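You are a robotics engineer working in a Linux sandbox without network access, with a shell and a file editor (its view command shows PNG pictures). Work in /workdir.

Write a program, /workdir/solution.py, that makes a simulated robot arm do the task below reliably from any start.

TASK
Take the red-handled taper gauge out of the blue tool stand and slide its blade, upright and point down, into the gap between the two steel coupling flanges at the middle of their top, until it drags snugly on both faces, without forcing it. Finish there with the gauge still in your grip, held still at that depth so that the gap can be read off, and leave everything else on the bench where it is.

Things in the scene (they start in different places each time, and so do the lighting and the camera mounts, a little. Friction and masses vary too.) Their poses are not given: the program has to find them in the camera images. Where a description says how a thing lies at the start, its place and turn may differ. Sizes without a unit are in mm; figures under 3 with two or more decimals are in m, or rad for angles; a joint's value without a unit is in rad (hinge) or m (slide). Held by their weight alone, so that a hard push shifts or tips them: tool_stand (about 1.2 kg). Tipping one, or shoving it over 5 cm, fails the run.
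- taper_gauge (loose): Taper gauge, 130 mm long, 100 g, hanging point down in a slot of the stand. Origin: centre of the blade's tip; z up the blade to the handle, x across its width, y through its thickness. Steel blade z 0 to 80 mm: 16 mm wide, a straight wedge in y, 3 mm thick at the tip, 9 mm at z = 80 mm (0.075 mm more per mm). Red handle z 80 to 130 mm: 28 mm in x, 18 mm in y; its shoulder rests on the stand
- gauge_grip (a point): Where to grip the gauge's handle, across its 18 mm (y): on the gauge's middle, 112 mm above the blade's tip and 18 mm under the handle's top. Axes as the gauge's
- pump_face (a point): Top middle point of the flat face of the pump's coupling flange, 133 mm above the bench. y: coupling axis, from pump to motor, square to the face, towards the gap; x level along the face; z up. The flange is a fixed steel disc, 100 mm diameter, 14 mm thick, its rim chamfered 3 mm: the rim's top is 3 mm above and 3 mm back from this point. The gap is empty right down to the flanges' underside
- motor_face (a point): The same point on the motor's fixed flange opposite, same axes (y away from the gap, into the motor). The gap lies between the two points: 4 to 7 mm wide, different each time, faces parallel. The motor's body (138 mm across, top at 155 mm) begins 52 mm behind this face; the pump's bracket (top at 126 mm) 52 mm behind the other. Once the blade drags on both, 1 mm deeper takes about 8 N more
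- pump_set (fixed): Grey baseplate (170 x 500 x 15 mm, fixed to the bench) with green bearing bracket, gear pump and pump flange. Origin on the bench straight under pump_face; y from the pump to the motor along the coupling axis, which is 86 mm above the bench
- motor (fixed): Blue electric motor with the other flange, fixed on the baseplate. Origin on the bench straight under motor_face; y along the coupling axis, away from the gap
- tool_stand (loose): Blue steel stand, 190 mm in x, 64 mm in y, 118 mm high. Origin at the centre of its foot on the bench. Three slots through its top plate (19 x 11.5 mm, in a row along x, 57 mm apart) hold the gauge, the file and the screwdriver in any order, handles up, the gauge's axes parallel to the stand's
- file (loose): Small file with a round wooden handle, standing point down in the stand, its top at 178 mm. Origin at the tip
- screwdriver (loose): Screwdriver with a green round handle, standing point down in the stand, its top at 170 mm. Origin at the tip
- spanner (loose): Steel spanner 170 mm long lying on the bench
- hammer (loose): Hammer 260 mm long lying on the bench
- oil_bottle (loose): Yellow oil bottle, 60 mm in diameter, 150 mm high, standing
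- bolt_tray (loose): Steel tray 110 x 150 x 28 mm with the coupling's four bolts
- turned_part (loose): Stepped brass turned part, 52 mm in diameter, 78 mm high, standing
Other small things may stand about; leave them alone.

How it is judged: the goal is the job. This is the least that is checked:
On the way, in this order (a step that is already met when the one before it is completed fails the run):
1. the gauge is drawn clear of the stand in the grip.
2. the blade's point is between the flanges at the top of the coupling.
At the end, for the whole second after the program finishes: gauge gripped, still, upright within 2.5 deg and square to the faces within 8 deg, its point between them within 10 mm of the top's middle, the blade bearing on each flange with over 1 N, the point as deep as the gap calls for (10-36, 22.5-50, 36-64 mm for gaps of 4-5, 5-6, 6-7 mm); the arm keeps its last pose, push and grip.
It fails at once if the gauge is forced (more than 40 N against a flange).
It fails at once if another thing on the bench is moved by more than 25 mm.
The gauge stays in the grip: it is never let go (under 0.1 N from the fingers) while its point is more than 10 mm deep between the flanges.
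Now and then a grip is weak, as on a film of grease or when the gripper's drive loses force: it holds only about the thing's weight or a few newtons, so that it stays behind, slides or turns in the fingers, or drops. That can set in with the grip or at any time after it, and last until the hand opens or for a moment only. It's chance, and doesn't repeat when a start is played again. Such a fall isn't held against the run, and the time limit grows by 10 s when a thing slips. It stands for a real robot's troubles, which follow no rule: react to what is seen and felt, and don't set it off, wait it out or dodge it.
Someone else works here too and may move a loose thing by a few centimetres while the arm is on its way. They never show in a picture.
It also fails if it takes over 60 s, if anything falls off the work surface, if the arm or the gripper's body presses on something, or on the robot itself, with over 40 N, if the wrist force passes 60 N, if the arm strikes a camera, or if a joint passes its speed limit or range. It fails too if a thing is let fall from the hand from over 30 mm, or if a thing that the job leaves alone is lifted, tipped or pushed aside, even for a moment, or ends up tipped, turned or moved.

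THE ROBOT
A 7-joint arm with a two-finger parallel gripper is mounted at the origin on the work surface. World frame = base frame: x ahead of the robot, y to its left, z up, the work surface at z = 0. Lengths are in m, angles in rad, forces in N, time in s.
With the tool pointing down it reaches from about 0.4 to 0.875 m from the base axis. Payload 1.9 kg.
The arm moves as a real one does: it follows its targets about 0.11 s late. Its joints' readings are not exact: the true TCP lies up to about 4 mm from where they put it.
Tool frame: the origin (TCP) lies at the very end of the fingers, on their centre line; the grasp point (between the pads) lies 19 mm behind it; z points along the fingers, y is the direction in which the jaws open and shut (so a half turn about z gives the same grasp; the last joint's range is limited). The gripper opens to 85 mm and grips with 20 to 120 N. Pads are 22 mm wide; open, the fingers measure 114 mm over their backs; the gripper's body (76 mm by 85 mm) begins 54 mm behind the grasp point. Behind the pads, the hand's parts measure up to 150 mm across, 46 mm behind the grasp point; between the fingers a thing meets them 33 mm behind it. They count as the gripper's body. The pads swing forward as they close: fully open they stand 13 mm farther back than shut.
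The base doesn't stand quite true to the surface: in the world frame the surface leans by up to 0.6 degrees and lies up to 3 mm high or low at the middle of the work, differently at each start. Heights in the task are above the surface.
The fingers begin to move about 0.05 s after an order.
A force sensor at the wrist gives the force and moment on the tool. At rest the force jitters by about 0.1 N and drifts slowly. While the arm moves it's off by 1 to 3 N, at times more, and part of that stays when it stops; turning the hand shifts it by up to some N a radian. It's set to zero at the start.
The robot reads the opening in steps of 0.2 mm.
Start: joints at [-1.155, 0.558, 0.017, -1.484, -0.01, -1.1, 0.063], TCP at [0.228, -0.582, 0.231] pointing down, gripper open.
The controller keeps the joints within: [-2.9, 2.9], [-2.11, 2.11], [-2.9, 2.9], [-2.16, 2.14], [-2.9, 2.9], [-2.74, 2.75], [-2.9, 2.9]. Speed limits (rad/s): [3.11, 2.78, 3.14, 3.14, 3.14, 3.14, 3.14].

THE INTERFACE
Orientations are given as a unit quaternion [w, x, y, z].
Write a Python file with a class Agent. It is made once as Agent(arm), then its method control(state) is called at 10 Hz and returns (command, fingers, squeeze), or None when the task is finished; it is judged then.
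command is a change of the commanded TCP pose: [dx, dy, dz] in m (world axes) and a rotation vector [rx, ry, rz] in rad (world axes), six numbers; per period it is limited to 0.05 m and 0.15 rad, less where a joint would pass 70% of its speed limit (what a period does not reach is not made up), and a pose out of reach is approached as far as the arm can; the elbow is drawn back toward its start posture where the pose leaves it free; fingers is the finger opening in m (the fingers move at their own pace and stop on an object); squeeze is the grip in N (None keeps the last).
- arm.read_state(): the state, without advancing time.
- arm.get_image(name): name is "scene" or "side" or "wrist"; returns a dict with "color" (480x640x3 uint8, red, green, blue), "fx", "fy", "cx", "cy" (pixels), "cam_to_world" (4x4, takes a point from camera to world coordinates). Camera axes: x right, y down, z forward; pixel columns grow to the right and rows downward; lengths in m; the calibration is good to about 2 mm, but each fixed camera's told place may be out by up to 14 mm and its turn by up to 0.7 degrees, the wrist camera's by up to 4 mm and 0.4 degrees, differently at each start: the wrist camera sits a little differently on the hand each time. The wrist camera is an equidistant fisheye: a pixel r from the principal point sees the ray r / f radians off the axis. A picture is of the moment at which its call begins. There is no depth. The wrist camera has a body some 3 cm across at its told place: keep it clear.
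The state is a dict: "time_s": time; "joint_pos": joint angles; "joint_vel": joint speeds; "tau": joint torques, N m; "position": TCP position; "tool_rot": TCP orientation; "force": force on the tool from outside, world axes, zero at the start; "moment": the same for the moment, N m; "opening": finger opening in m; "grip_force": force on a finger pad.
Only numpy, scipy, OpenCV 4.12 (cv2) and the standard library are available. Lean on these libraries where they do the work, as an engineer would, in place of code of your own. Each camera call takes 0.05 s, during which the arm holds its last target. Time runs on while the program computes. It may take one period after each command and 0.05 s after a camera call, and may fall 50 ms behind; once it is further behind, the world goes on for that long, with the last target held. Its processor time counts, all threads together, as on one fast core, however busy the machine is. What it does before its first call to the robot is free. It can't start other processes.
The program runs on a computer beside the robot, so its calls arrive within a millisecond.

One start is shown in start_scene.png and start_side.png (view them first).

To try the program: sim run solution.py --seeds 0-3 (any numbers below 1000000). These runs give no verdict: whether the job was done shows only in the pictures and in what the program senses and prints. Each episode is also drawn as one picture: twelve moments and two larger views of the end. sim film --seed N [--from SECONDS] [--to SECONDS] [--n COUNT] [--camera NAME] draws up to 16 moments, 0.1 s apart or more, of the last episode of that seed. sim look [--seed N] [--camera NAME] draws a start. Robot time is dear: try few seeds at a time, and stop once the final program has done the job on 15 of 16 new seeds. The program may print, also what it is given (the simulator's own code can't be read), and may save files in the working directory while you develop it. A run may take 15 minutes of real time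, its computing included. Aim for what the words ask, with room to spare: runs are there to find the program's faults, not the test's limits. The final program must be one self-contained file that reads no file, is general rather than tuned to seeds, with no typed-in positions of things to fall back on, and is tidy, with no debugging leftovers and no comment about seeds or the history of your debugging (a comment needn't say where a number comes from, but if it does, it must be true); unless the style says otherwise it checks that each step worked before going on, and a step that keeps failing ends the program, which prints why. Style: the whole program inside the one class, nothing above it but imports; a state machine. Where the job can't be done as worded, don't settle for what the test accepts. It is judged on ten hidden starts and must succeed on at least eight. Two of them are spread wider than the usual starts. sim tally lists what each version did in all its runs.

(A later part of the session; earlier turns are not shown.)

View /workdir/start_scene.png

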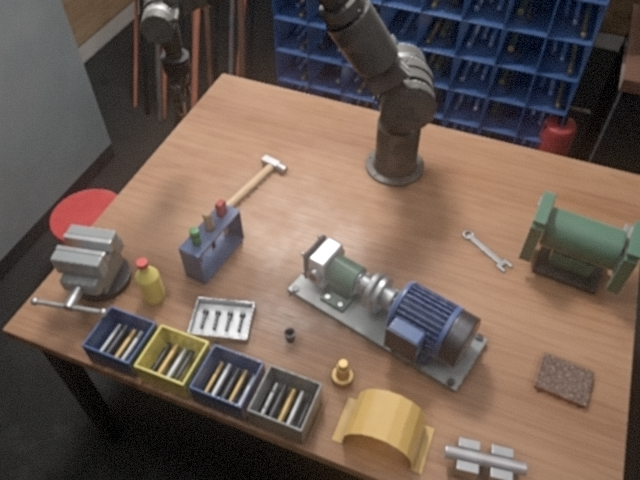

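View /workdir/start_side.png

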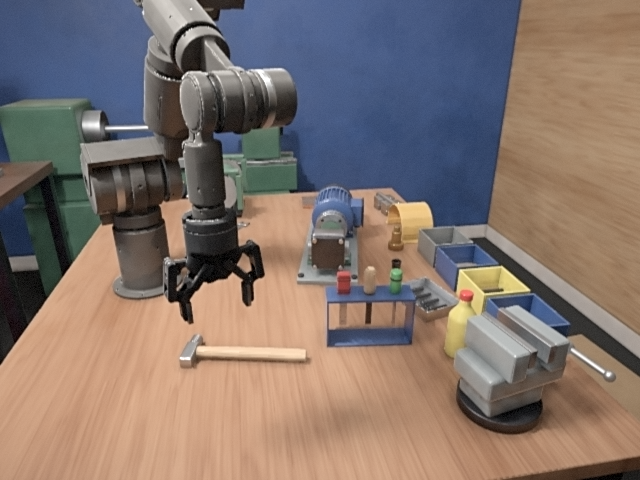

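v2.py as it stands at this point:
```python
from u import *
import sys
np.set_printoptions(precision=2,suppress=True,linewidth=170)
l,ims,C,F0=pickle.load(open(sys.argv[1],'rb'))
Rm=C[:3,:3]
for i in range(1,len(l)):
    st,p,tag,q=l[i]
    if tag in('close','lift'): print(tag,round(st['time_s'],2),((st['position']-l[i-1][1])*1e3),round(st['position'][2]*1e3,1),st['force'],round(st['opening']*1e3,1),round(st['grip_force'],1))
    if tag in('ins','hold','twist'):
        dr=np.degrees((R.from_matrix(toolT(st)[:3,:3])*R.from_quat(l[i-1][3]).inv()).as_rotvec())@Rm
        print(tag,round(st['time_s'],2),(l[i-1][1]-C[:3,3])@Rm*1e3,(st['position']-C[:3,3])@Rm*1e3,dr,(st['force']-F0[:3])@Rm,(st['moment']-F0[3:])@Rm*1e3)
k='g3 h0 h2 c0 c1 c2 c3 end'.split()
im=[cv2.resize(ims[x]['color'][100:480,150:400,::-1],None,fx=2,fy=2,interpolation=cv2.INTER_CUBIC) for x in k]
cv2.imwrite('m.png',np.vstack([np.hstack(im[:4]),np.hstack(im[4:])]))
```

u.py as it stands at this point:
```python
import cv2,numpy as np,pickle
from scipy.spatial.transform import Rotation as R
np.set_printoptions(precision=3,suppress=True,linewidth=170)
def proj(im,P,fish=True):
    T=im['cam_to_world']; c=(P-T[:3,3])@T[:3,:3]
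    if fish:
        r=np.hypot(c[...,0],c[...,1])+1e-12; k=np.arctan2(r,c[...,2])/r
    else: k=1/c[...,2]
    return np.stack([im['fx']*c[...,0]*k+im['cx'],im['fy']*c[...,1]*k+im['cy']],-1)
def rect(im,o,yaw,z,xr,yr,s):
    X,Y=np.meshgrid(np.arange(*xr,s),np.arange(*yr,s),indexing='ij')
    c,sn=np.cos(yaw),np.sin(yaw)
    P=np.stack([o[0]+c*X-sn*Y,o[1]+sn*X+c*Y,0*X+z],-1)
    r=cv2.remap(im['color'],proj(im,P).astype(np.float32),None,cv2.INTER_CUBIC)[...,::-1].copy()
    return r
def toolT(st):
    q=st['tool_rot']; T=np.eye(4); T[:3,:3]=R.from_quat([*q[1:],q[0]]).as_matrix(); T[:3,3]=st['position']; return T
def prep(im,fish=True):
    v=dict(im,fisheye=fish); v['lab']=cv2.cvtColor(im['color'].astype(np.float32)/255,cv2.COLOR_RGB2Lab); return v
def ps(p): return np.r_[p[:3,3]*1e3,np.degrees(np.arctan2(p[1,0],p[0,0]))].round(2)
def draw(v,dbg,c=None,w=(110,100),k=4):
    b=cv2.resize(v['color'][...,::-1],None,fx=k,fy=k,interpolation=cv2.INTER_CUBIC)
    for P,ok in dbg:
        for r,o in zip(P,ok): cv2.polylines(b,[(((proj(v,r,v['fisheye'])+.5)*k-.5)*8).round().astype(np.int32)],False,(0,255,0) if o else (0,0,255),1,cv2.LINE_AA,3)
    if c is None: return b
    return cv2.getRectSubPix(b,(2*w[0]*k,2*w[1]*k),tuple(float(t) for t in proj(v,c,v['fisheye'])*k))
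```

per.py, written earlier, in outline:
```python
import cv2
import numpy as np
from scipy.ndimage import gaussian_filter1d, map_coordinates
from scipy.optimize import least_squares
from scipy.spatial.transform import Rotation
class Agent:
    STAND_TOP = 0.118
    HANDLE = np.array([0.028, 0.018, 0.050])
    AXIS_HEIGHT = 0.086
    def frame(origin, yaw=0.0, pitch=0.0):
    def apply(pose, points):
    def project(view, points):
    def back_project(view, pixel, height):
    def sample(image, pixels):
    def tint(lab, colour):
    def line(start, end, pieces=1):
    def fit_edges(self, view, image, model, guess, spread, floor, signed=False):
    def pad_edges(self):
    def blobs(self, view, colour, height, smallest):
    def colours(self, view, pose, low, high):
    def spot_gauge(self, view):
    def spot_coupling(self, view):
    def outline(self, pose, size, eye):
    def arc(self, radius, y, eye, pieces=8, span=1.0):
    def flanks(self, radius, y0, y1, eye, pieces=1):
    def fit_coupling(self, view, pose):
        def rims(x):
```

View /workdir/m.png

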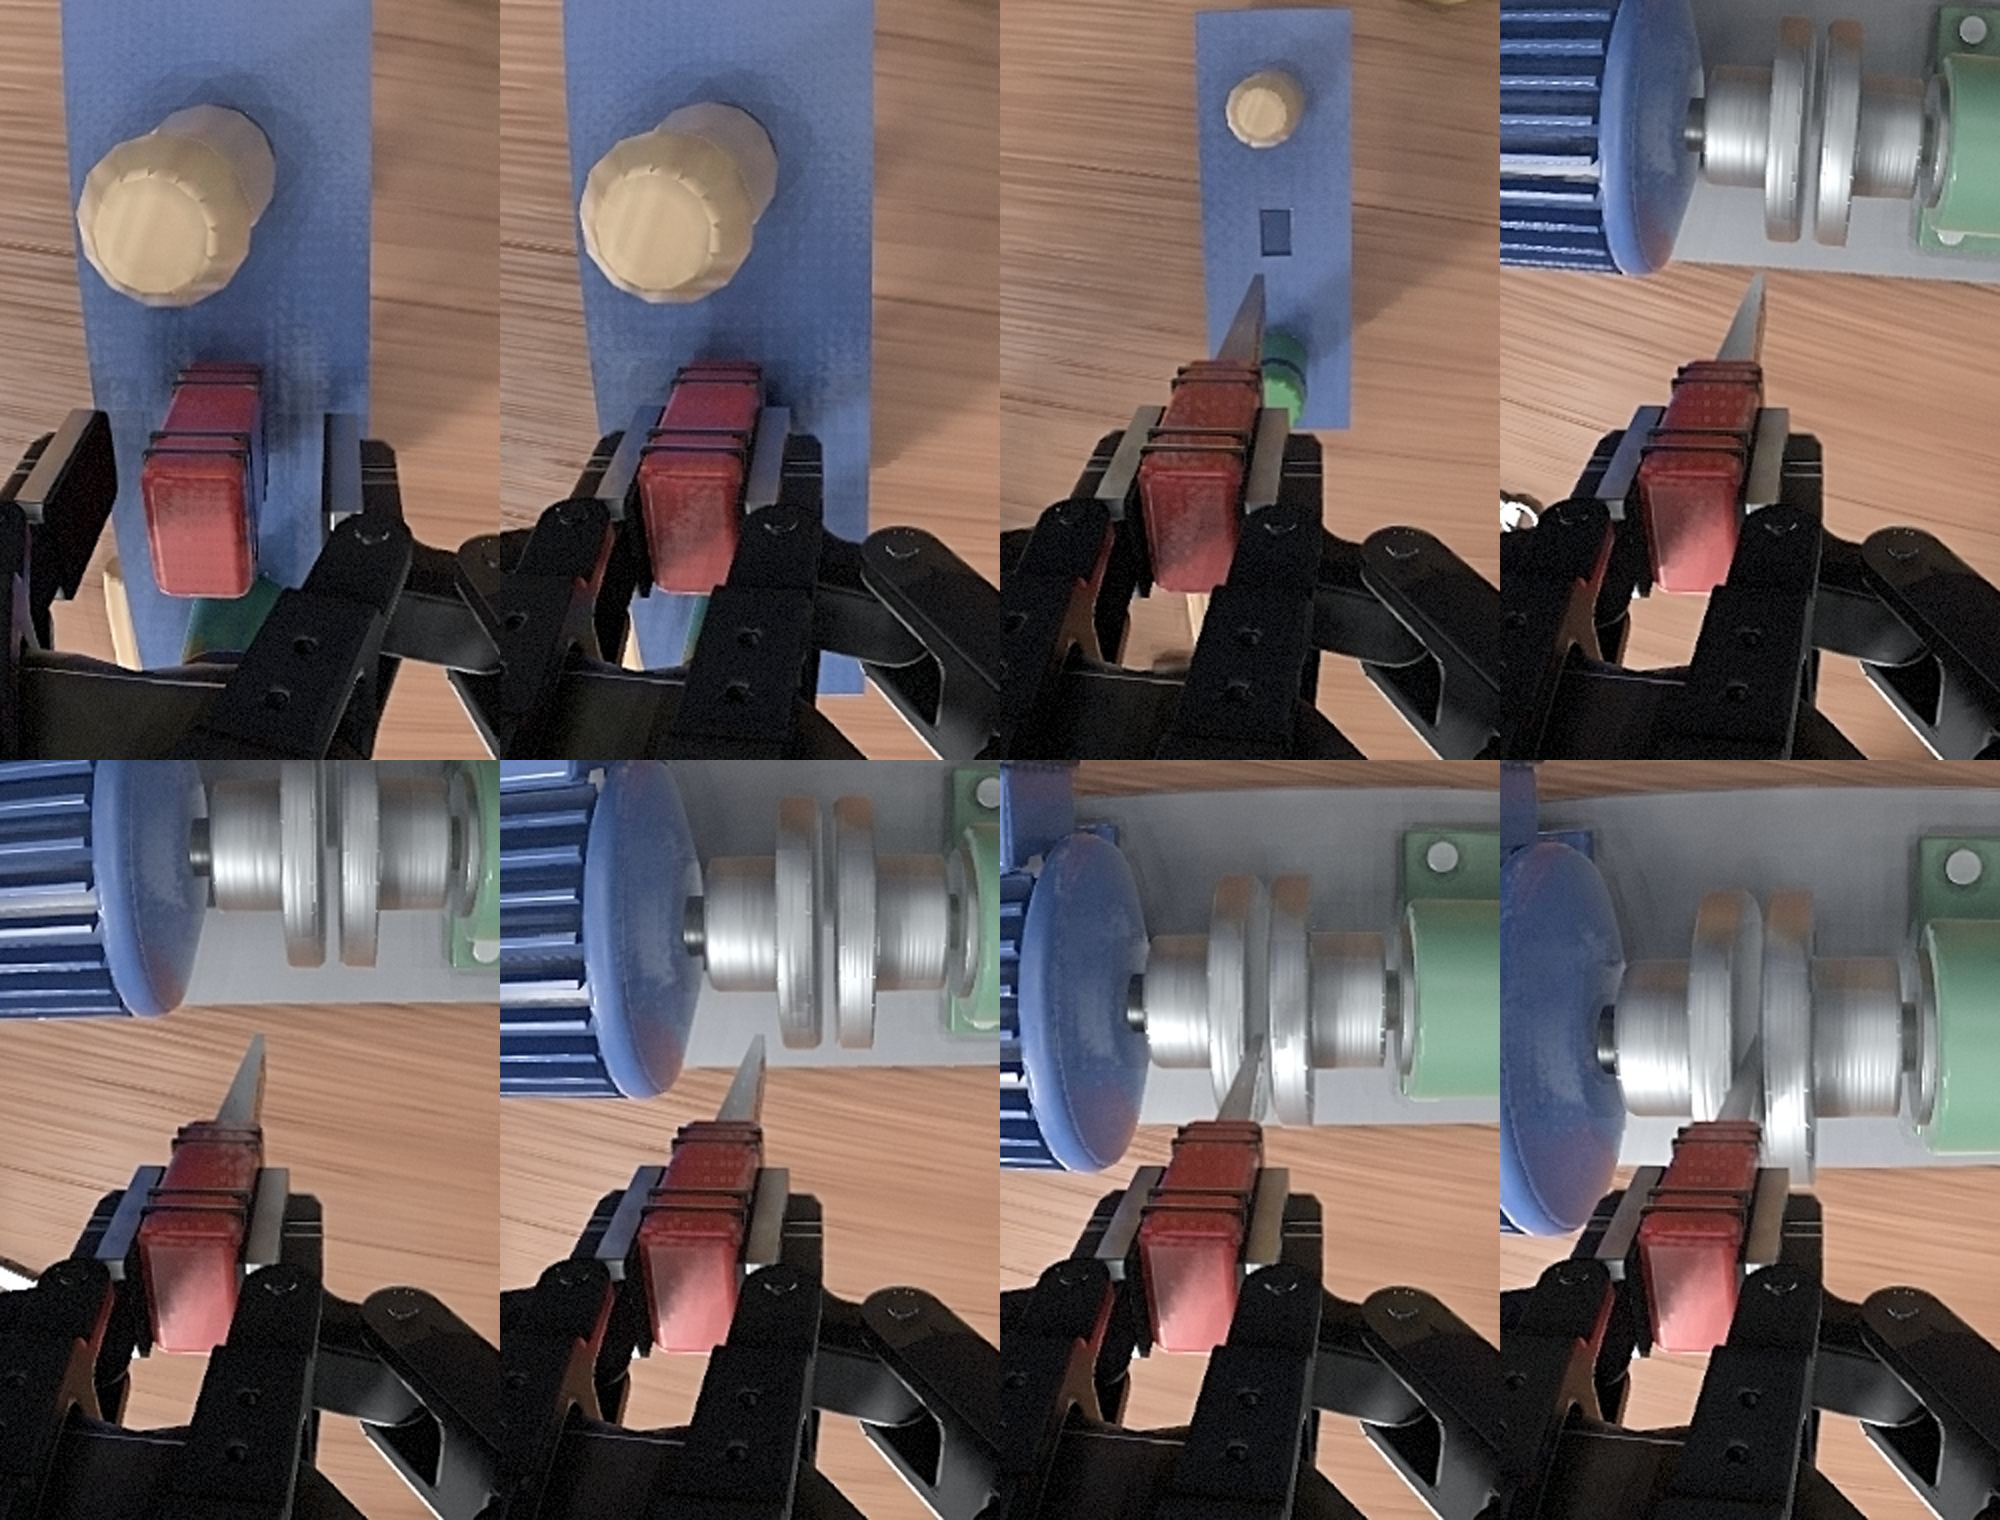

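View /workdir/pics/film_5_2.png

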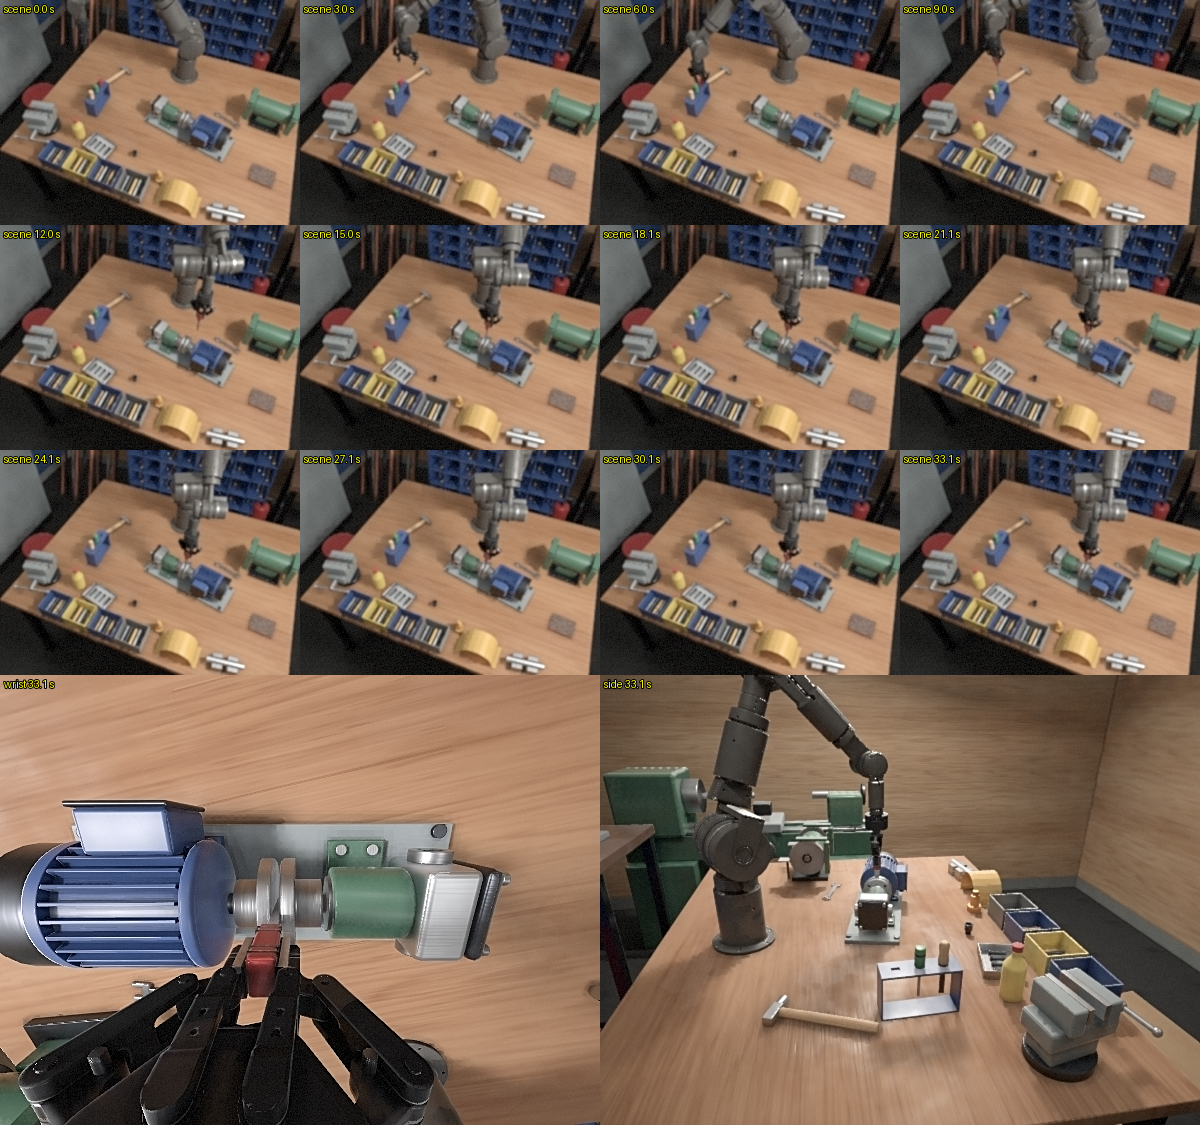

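```bash
cd /workdir; cat >> u.py <<'E'
def prep2(im):
    v=prep(im,im['fisheye']); v['tool']=toolT(im['st'])
    if im['fisheye']: v['cam_to_world']=v['cam_to_world'].copy(); v['cam_to_world'][:3,3]-=v['tool'][:3,:3]@im['shift']
    return v
E
python3 v2.py d/e2_4.pkl | grep -E "^(ins|hold)" | awk 'NR%3==0 || NR>95' | cut -c1-150 | head -70
cat > t4.py <<'E'
from u import *
from per import Agent
A=Agent(); out=[]; o2=[]
for f in ('d/e2_3.pkl','d/e2_4.pkl'):
  l,ims,C,F0=pickle.load(open(f,'rb'))
  for k in ('c1','c2'):
    v=prep2(ims[k]); q,g,a,b=A.fit_coupling(v,A.spot_coupling(v)[1]); out.append(draw(v,A.dbg,q[:3,3]+[0,0,.1],(95,80),5))
  v=prep2(ims['c1']); T=v['tool']
  # near face of the gauge unwarped: rows = gauge z (0..140), cols = y
  for x in (.014,.008):
    Z,Y=np.meshgrid(np.arange(-.01,.14,.0002),np.arange(-.02,.02,.0002),indexing='ij')
    P=np.stack([0*Z+x,Y,.0935-Z],-1)@T[:3,:3].T+T[:3,3]
    o2.append(cv2.remap(v['color'],proj(v,P).astype(np.float32),None,cv2.INTER_CUBIC)[...,::-1])
cv2.imwrite('m.png',np.vstack([np.hstack(out[:2]),np.hstack(out[2:4])])); cv2.imwrite('m2.png',np.hstack(o2))
E
python3 t4.py
```

View /workdir/m.png

View /workdir/m2.png

```text
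ins 15.8 [  0.   0. 237.] [ -0.01  -0.4  238.4 ] [-0.02 -0.07 -0.  ] [0.16 0.17 0.28] [ 0.98 -0.03  4.4 ]
ins 16.1 [  0.    0.  235.5] [  0.5   -0.08 237.21] [ 0.02 -0.13 -0.  ] [-0.12  0.1   0.19] [-8.89  0.12 -0.25]
ins 16.4 [  0.   0. 234.] [  0.99   0.26 236.01] [ 0.05 -0.18 -0.  ] [ 0.44 -0.01 -0.11] [-2.52  5.44  0.54]
ins 16.7 [  0.    0.  232.5] [  1.48   0.59 234.82] [ 0.09 -0.23  0.  ] [0.03 0.08 0.13] [-4.79 -4.3  -1.77]
ins 17.0 [  0.   0. 231.] [  1.99   0.94 233.66] [ 0.12 -0.29  0.  ] [ 0.43 -0.47 -0.17] [-3.67  4.77  3.58]
ins 17.3 [  0.    0.  229.5] [  0.45  -0.05 231.11] [ 0.03 -0.13 -0.  ] [0.03 0.45 0.15] [132.73  -2.37  -0.67]
ins 17.6 [  0.     0.17 228.  ] [  0.24  -0.   229.5 ] [ 0.02 -0.11  0.  ] [0.5  1.07 0.47] [339.82  -6.     6.51]
ins 17.95 [  0.     0.49 226.5 ] [  0.14   0.09 227.94] [ 0.  -0.1 -0. ] [-0.03  0.87  0.3 ] [316.46   6.82   4.67]
ins 18.25 [  0.     0.73 225.  ] [  0.11   0.22 226.39] [-0.01 -0.09 -0.01] [0.3  0.75 0.59] [164.56   1.52  -0.62]
ins 18.55 [  0.     0.81 223.5 ] [  0.1    0.36 224.89] [-0.02 -0.09 -0.01] [-0.1   0.45 -0.25] [32.94 -0.71 -2.62]
ins 18.85 [  0.     0.81 222.  ] [  0.12   0.43 223.41] [-0.01 -0.09 -0.  ] [ 0.37  0.08 -0.04] [ 9.33 -0.44 -3.44]
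ins 19.15 [  0.     0.81 220.5 ] [  0.13   0.48 221.92] [-0.  -0.1 -0. ] [ 0.12 -0.02  0.16] [19.62 -0.12  2.93]
ins 19.45 [  0.     0.81 219.  ] [  0.14   0.53 220.42] [ 0.  -0.1 -0. ] [0.3  0.38 0.12] [83.47  0.29  9.51]
ins 19.75 [  0.     0.81 217.5 ] [  0.15   0.57 218.93] [ 0.01 -0.1  -0.  ] [-0.04  0.51  0.24] [171.33   1.21   2.35]
ins 20.1 [  0.     0.96 216.  ] [  0.16   0.62 217.45] [ 0.  -0.1 -0. ] [ 0.17  0.81 -0.04] [233.96   2.68   3.22]
ins 20.4 [  0.     1.13 214.5 ] [  0.11   0.73 215.9 ] [-0.01 -0.09 -0.  ] [0.3  0.61 0.17] [140.94  -1.85  -4.85]
ins 20.7 [  0.     1.19 213.  ] [  0.12   0.81 214.4 ] [-0.01 -0.09 -0.  ] [ 0.23  0.62 -0.09] [86.18  3.96  2.72]
ins 21.0 [ -0.     1.25 211.5 ] [  0.12   0.89 212.9 ] [-0.01 -0.09 -0.  ] [0.22 0.22 0.21] [54.2  -2.86  3.77]
ins 21.3 [ -0.     1.25 210.  ] [  0.13   0.94 211.42] [-0.  -0.1 -0. ] [-0.22  0.61 -0.01] [74.82  5.96 -3.49]
ins 21.6 [  0.     1.32 208.5 ] [  0.13   1.   209.91] [-0.  -0.1 -0. ] [-0.13  0.15  0.27] [88.14  1.49  5.11]
ins 21.95 [  0.     1.32 207.  ] [  0.14   1.05 208.34] [ 0.  -0.1 -0. ] [0.34 0.41 0.15] [164.3    6.26   5.91]
ins 22.25 [  0.     1.39 205.5 ] [  0.16   1.09 206.93] [ 0.01 -0.1  -0.  ] [0.2  0.63 0.31] [261.11   0.54   4.99]
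ins 22.55 [  0.     1.62 204.  ] [  0.12   1.19 205.41] [-0.01 -0.1  -0.  ] [0.35 0.42 0.02] [199.41  -1.42  10.42]
ins 22.85 [  0.     1.62 202.5 ] [  0.12   1.26 203.91] [-0.01 -0.1  -0.  ] [0.14 0.38 0.13] [158.97   3.96   7.35]
ins 23.15 [  0.    1.7 201. ] [  0.13   1.34 202.42] [-0.01 -0.1  -0.  ] [0.06 0.19 0.54] [141.63   4.38   3.68]
ins 23.45 [  0.    1.7 199.5] [  0.14   1.39 200.92] [-0.  -0.1 -0. ] [0.12 0.52 0.45] [174.07  -3.37   0.2 ]
ins 23.75 [  0.    1.8 198. ] [  0.15   1.45 199.43] [ 0.  -0.1 -0. ] [0.45 0.95 0.75] [227.41   2.56   4.04]
ins 24.1 [  0.    1.9 196.5] [  0.13   1.53 197.92] [-0.01 -0.1  -0.  ] [0.32 0.38 0.23] [143.54  -4.29   8.72]
ins 24.4 [  0.     1.96 195.  ] [  0.13   1.6  196.41] [-0.  -0.1 -0. ] [0.2  0.36 0.29] [172.83  -0.73   9.87]
ins 24.7 [  0.     1.96 193.5 ] [  0.14   1.66 194.92] [-0.  -0.1 -0. ] [0.39 0.48 0.03] [192.51   3.82   4.92]
ins 25.0 [  0.     2.15 192.  ] [  0.13   1.73 193.42] [-0.  -0.1 -0. ] [0.09 1.1  0.34] [183.24   2.78   7.91]
ins 25.3 [  0.     2.26 190.5 ] [  0.1    1.84 191.89] [-0.01 -0.09 -0.01] [ 0.13  0.28 -0.3 ] [70.61  1.34 -0.56]
ins 25.4 [  0.     2.26 190.  ] [  0.11   1.86 191.4 ] [-0.01 -0.09 -0.01] [0.16 0.32 0.07] [54.06  2.62  6.29]
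ins 25.5 [  0.     2.26 189.5 ] [  0.12   1.88 190.91] [-0.01 -0.09 -0.01] [-0.26  0.01  0.26] [48.17  7.05  4.69]
ins 25.6 [  0.     2.26 189.  ] [  0.12   1.9  190.41] [-0.01 -0.1  -0.  ] [ 0.13 -0.19  0.36] [53.1  -2.69  0.47]
ins 25.7 [  0.     2.26 188.5 ] [  0.13   1.92 189.91] [-0.  -0.1 -0. ] [-0.19  0.1   0.36] [60.04 -0.75  5.73]
ins 25.8 [  0.     2.26 188.  ] [  0.13   1.94 189.42] [-0.  -0.1 -0. ] [0.07 0.17 0.29] [69.66 -4.79  6.1 ]
ins 25.9 [  0.     2.26 187.5 ] [  0.13   1.95 188.92] [-0.  -0.1 -0. ] [ 0.35 -0.01  0.09] [94.11 -0.8   6.88]
ins 26.05 [  0.     2.26 187.  ] [  0.13   1.98 188.33] [-0.  -0.1 -0. ] [0.3  0.59 0.41] [116.16   6.01   6.88]
ins 26.15 [  0.     2.26 186.5 ] [  0.15   1.98 187.94] [ 0.  -0.1 -0. ] [0.24 0.51 0.01] [134.32   6.77   6.87]
ins 26.25 [  0.     2.26 186.  ] [  0.16   1.99 187.45] [ 0.  -0.1 -0. ] [0.05 0.31 0.56] [153.88  -2.18   6.3 ]
ins 26.35 [  0.     2.26 185.5 ] [  0.17   1.99 186.95] [ 0.  -0.1 -0. ] [0.22 0.42 0.94] [165.15   1.84   3.69]
ins 26.45 [  0.     2.26 185.  ] [  0.2    2.   186.47] [ 0.   -0.11 -0.  ] [0.02 0.26 1.48] [175.44  19.33   2.48]
ins 26.55 [  0.     2.26 184.5 ] [  0.22   2.   186.01] [ 0.   -0.11  0.  ] [0.03 0.41 2.12] [188.79  25.22  10.52]
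ins 26.65 [  0.     2.26 184.  ] [  0.25   2.01 185.54] [ 0.01 -0.11  0.  ] [0.03 0.37 3.51] [192.54  39.5    4.86]
hold 26.75 [  0.     2.26 183.5 ] [  0.28   2.01 185.07] [ 0.01 -0.12  0.  ] [-0.05  0.26  4.93] [195.92  53.47  17.74]
hold 26.85 [  0.     2.26 183.5 ] [  0.3    2.02 184.67] [ 0.01 -0.12  0.  ] [0.19 0.47 6.03] [210.13  51.17  18.41]
hold 26.95 [  0.     2.26 183.5 ] [  0.31   2.02 184.57] [ 0.01 -0.12  0.  ] [-0.34  0.52  6.82] [222.61  59.28  15.85]
hold 27.05 [  0.     2.26 183.5 ] [  0.31   2.01 184.57] [ 0.01 -0.12  0.  ] [-0.21  0.54  6.49] [211.62  56.99  13.02]
hold 27.15 [  0.     2.26 183.5 ] [  0.3    2.01 184.57] [ 0.01 -0.12  0.  ] [-0.14  0.45  5.91] [216.5   48.22  23.35]
hold 27.25 [  0.     2.26 183.5 ] [  0.3    2.01 184.57] [ 0.01 -0.12 -0.  ] [0.08 0.5  6.03] [212.45  19.77  22.65]
hold 27.35 [  0.     2.26 183.5 ] [  0.29   2.01 184.57] [ 0.01 -0.12 -0.  ] [0.19 0.47 5.25] [202.23 -17.41  13.2 ]
hold 27.45 [  0.     2.26 183.5 ] [  0.29   2.01 184.57] [ 0.01 -0.12 -0.  ] [0.15 0.61 5.21] [209.15 -34.39  18.84]
hold 27.55 [  0.     2.26 183.5 ] [  0.28   2.01 184.58] [ 0.01 -0.12 -0.  ] [0.13 0.45 5.11] [210.66 -61.45  15.49]
hold 27.65 [  0.     2.26 183.5 ] [  0.27   2.01 184.58] [ 0.01 -0.12 -0.  ] [0.35 0.55 4.68] [209.6  -93.27  15.26]
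hold 27.75 [  0.     2.26 183.5 ] [  0.26   2.01 184.58] [ 0.01 -0.12 -0.  ] [0.59 0.66 4.29] [ 217.75 -117.75   18.82]
hold 27.85 [  0.     2.26 183.5 ] [  0.27   2.01 184.57] [ 0.01 -0.12 -0.  ] [0.41 0.48 6.8 ] [ 238.99 -105.93   14.14]
hold 27.95 [  0.     2.26 183.5 ] [  0.22   2.01 184.34] [-0.  -0.1  0. ] [0.84 1.47 6.95] [ 406.46 -246.45   19.86]
hold 28.05 [  0.     2.26 183.5 ] [  0.2    2.01 184.28] [-0.01 -0.1   0.01] [0.89 1.54 7.21] [ 460.78 -282.01   24.08]
hold 28.15 [  0.     2.26 183.5 ] [  0.2    2.01 184.28] [-0.01 -0.1   0.01] [1.29 1.71 7.02] [ 474.   -298.77   17.97]
```

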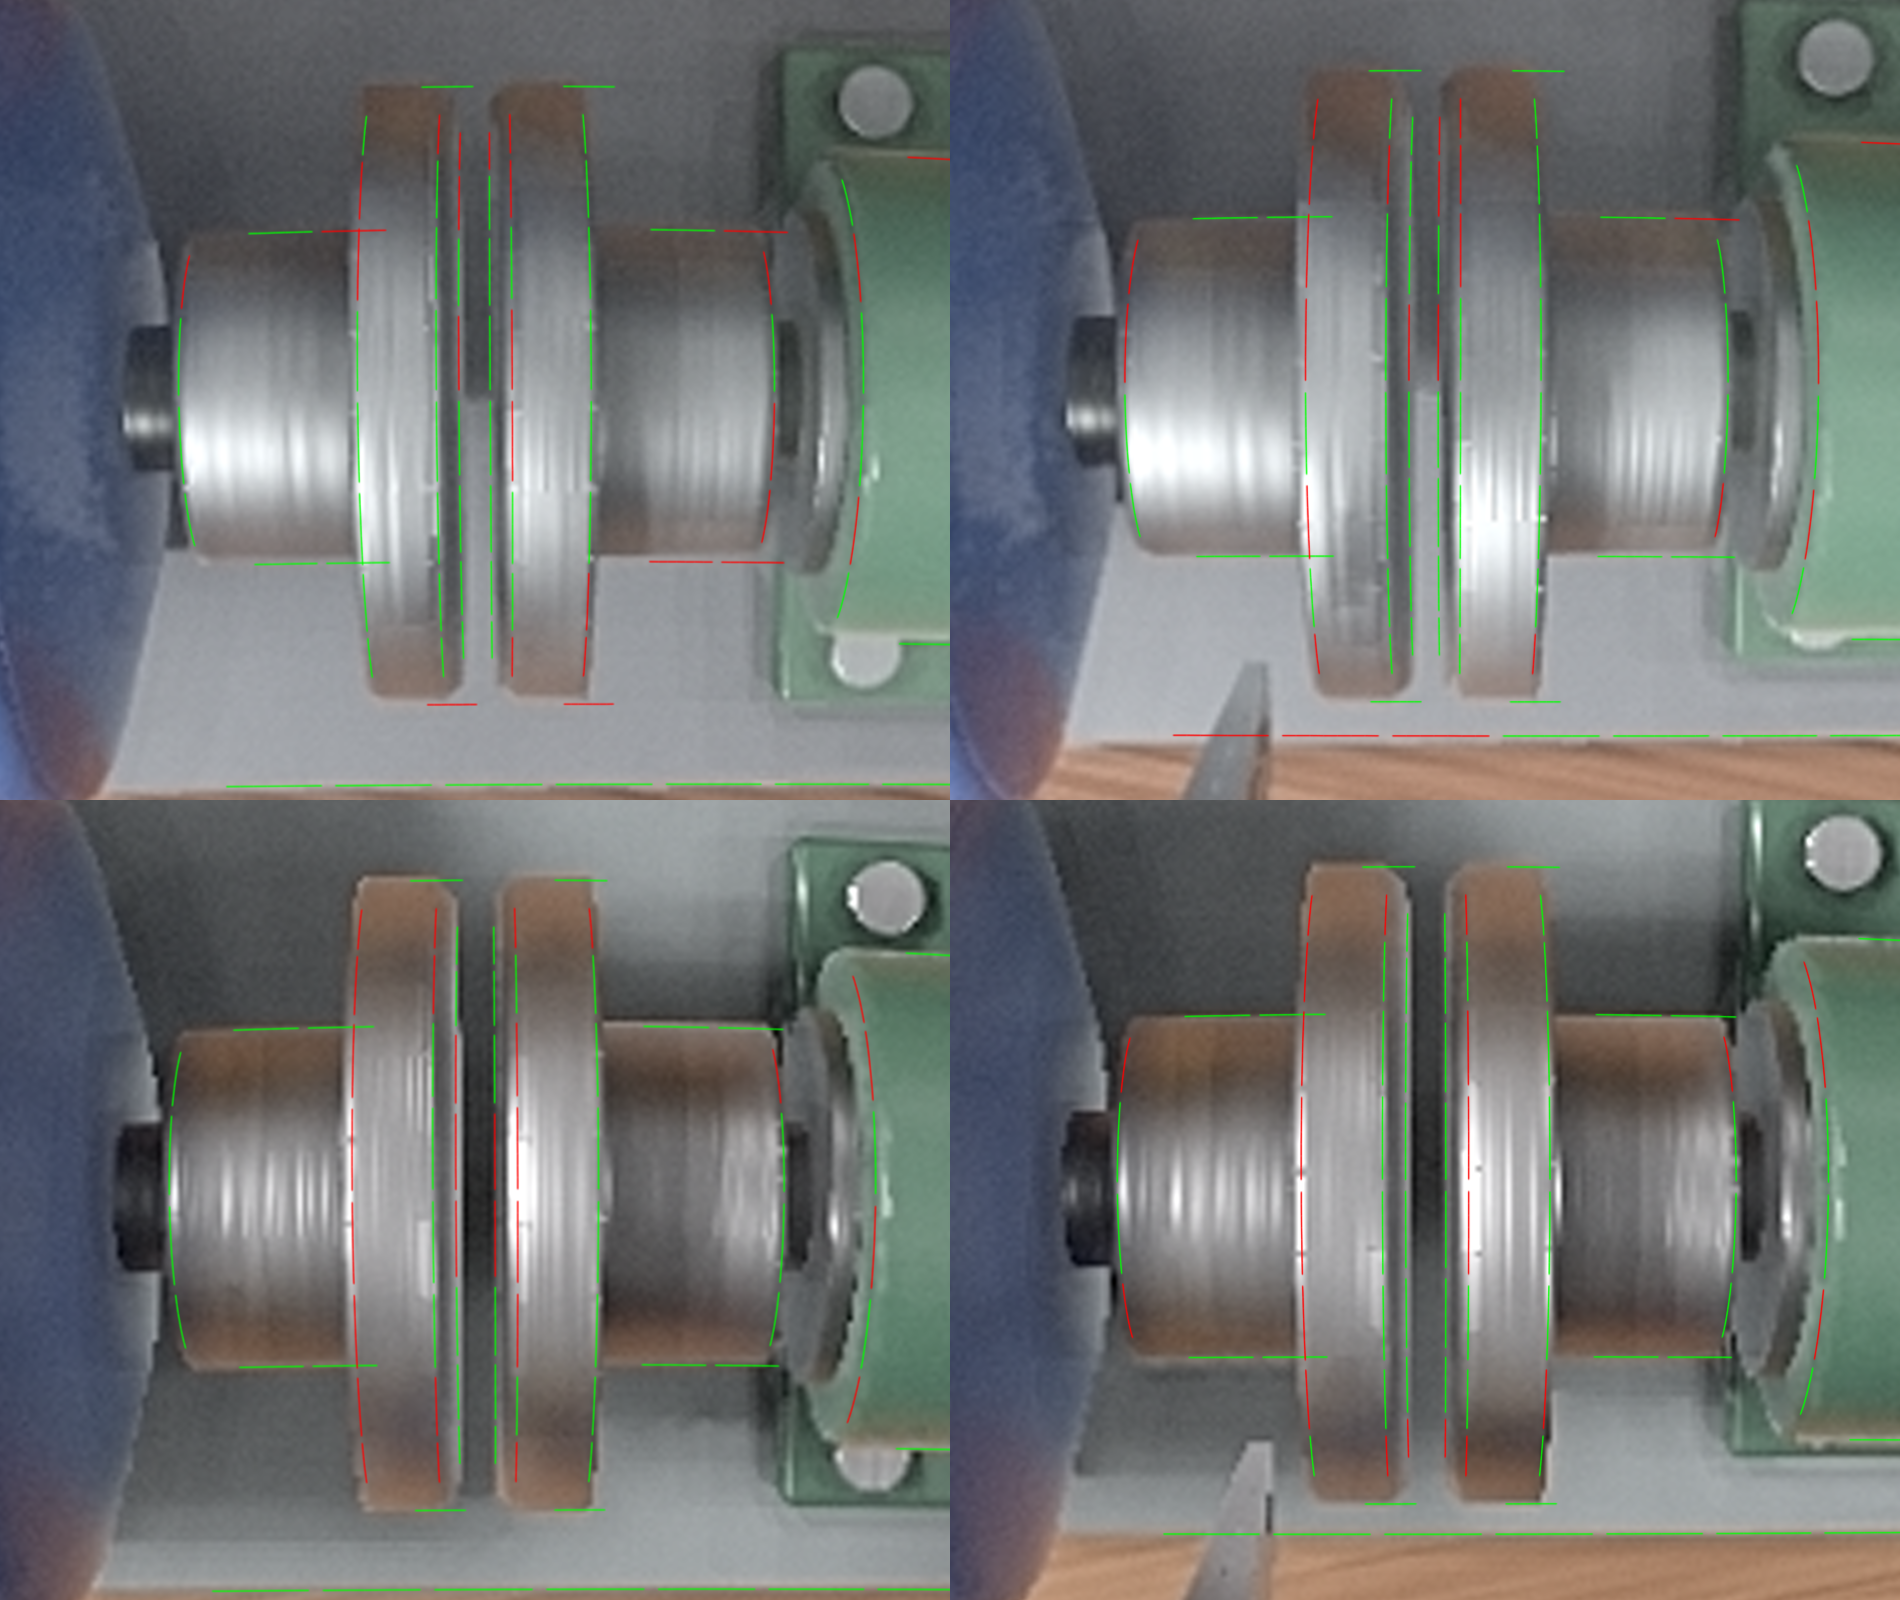

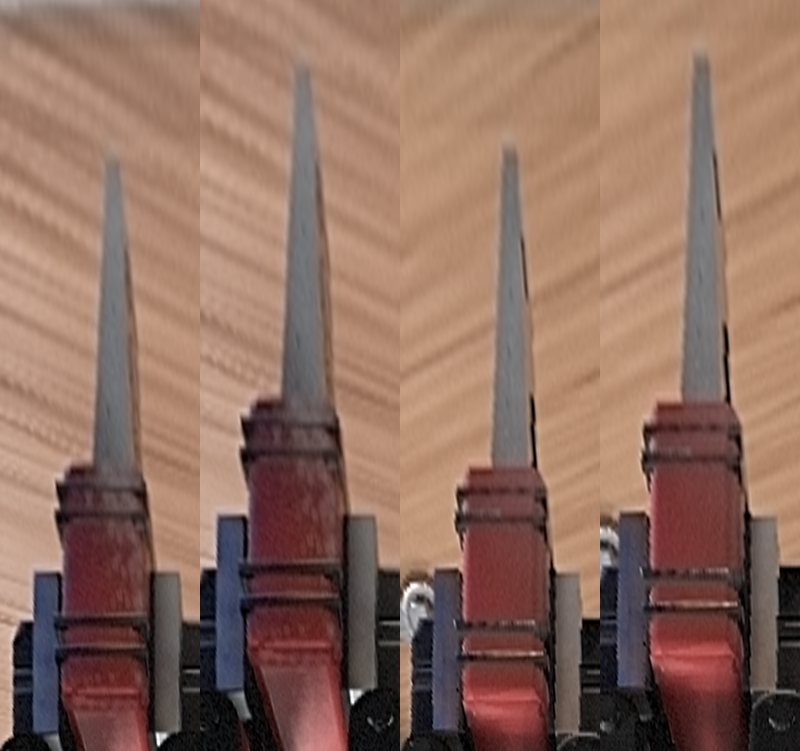

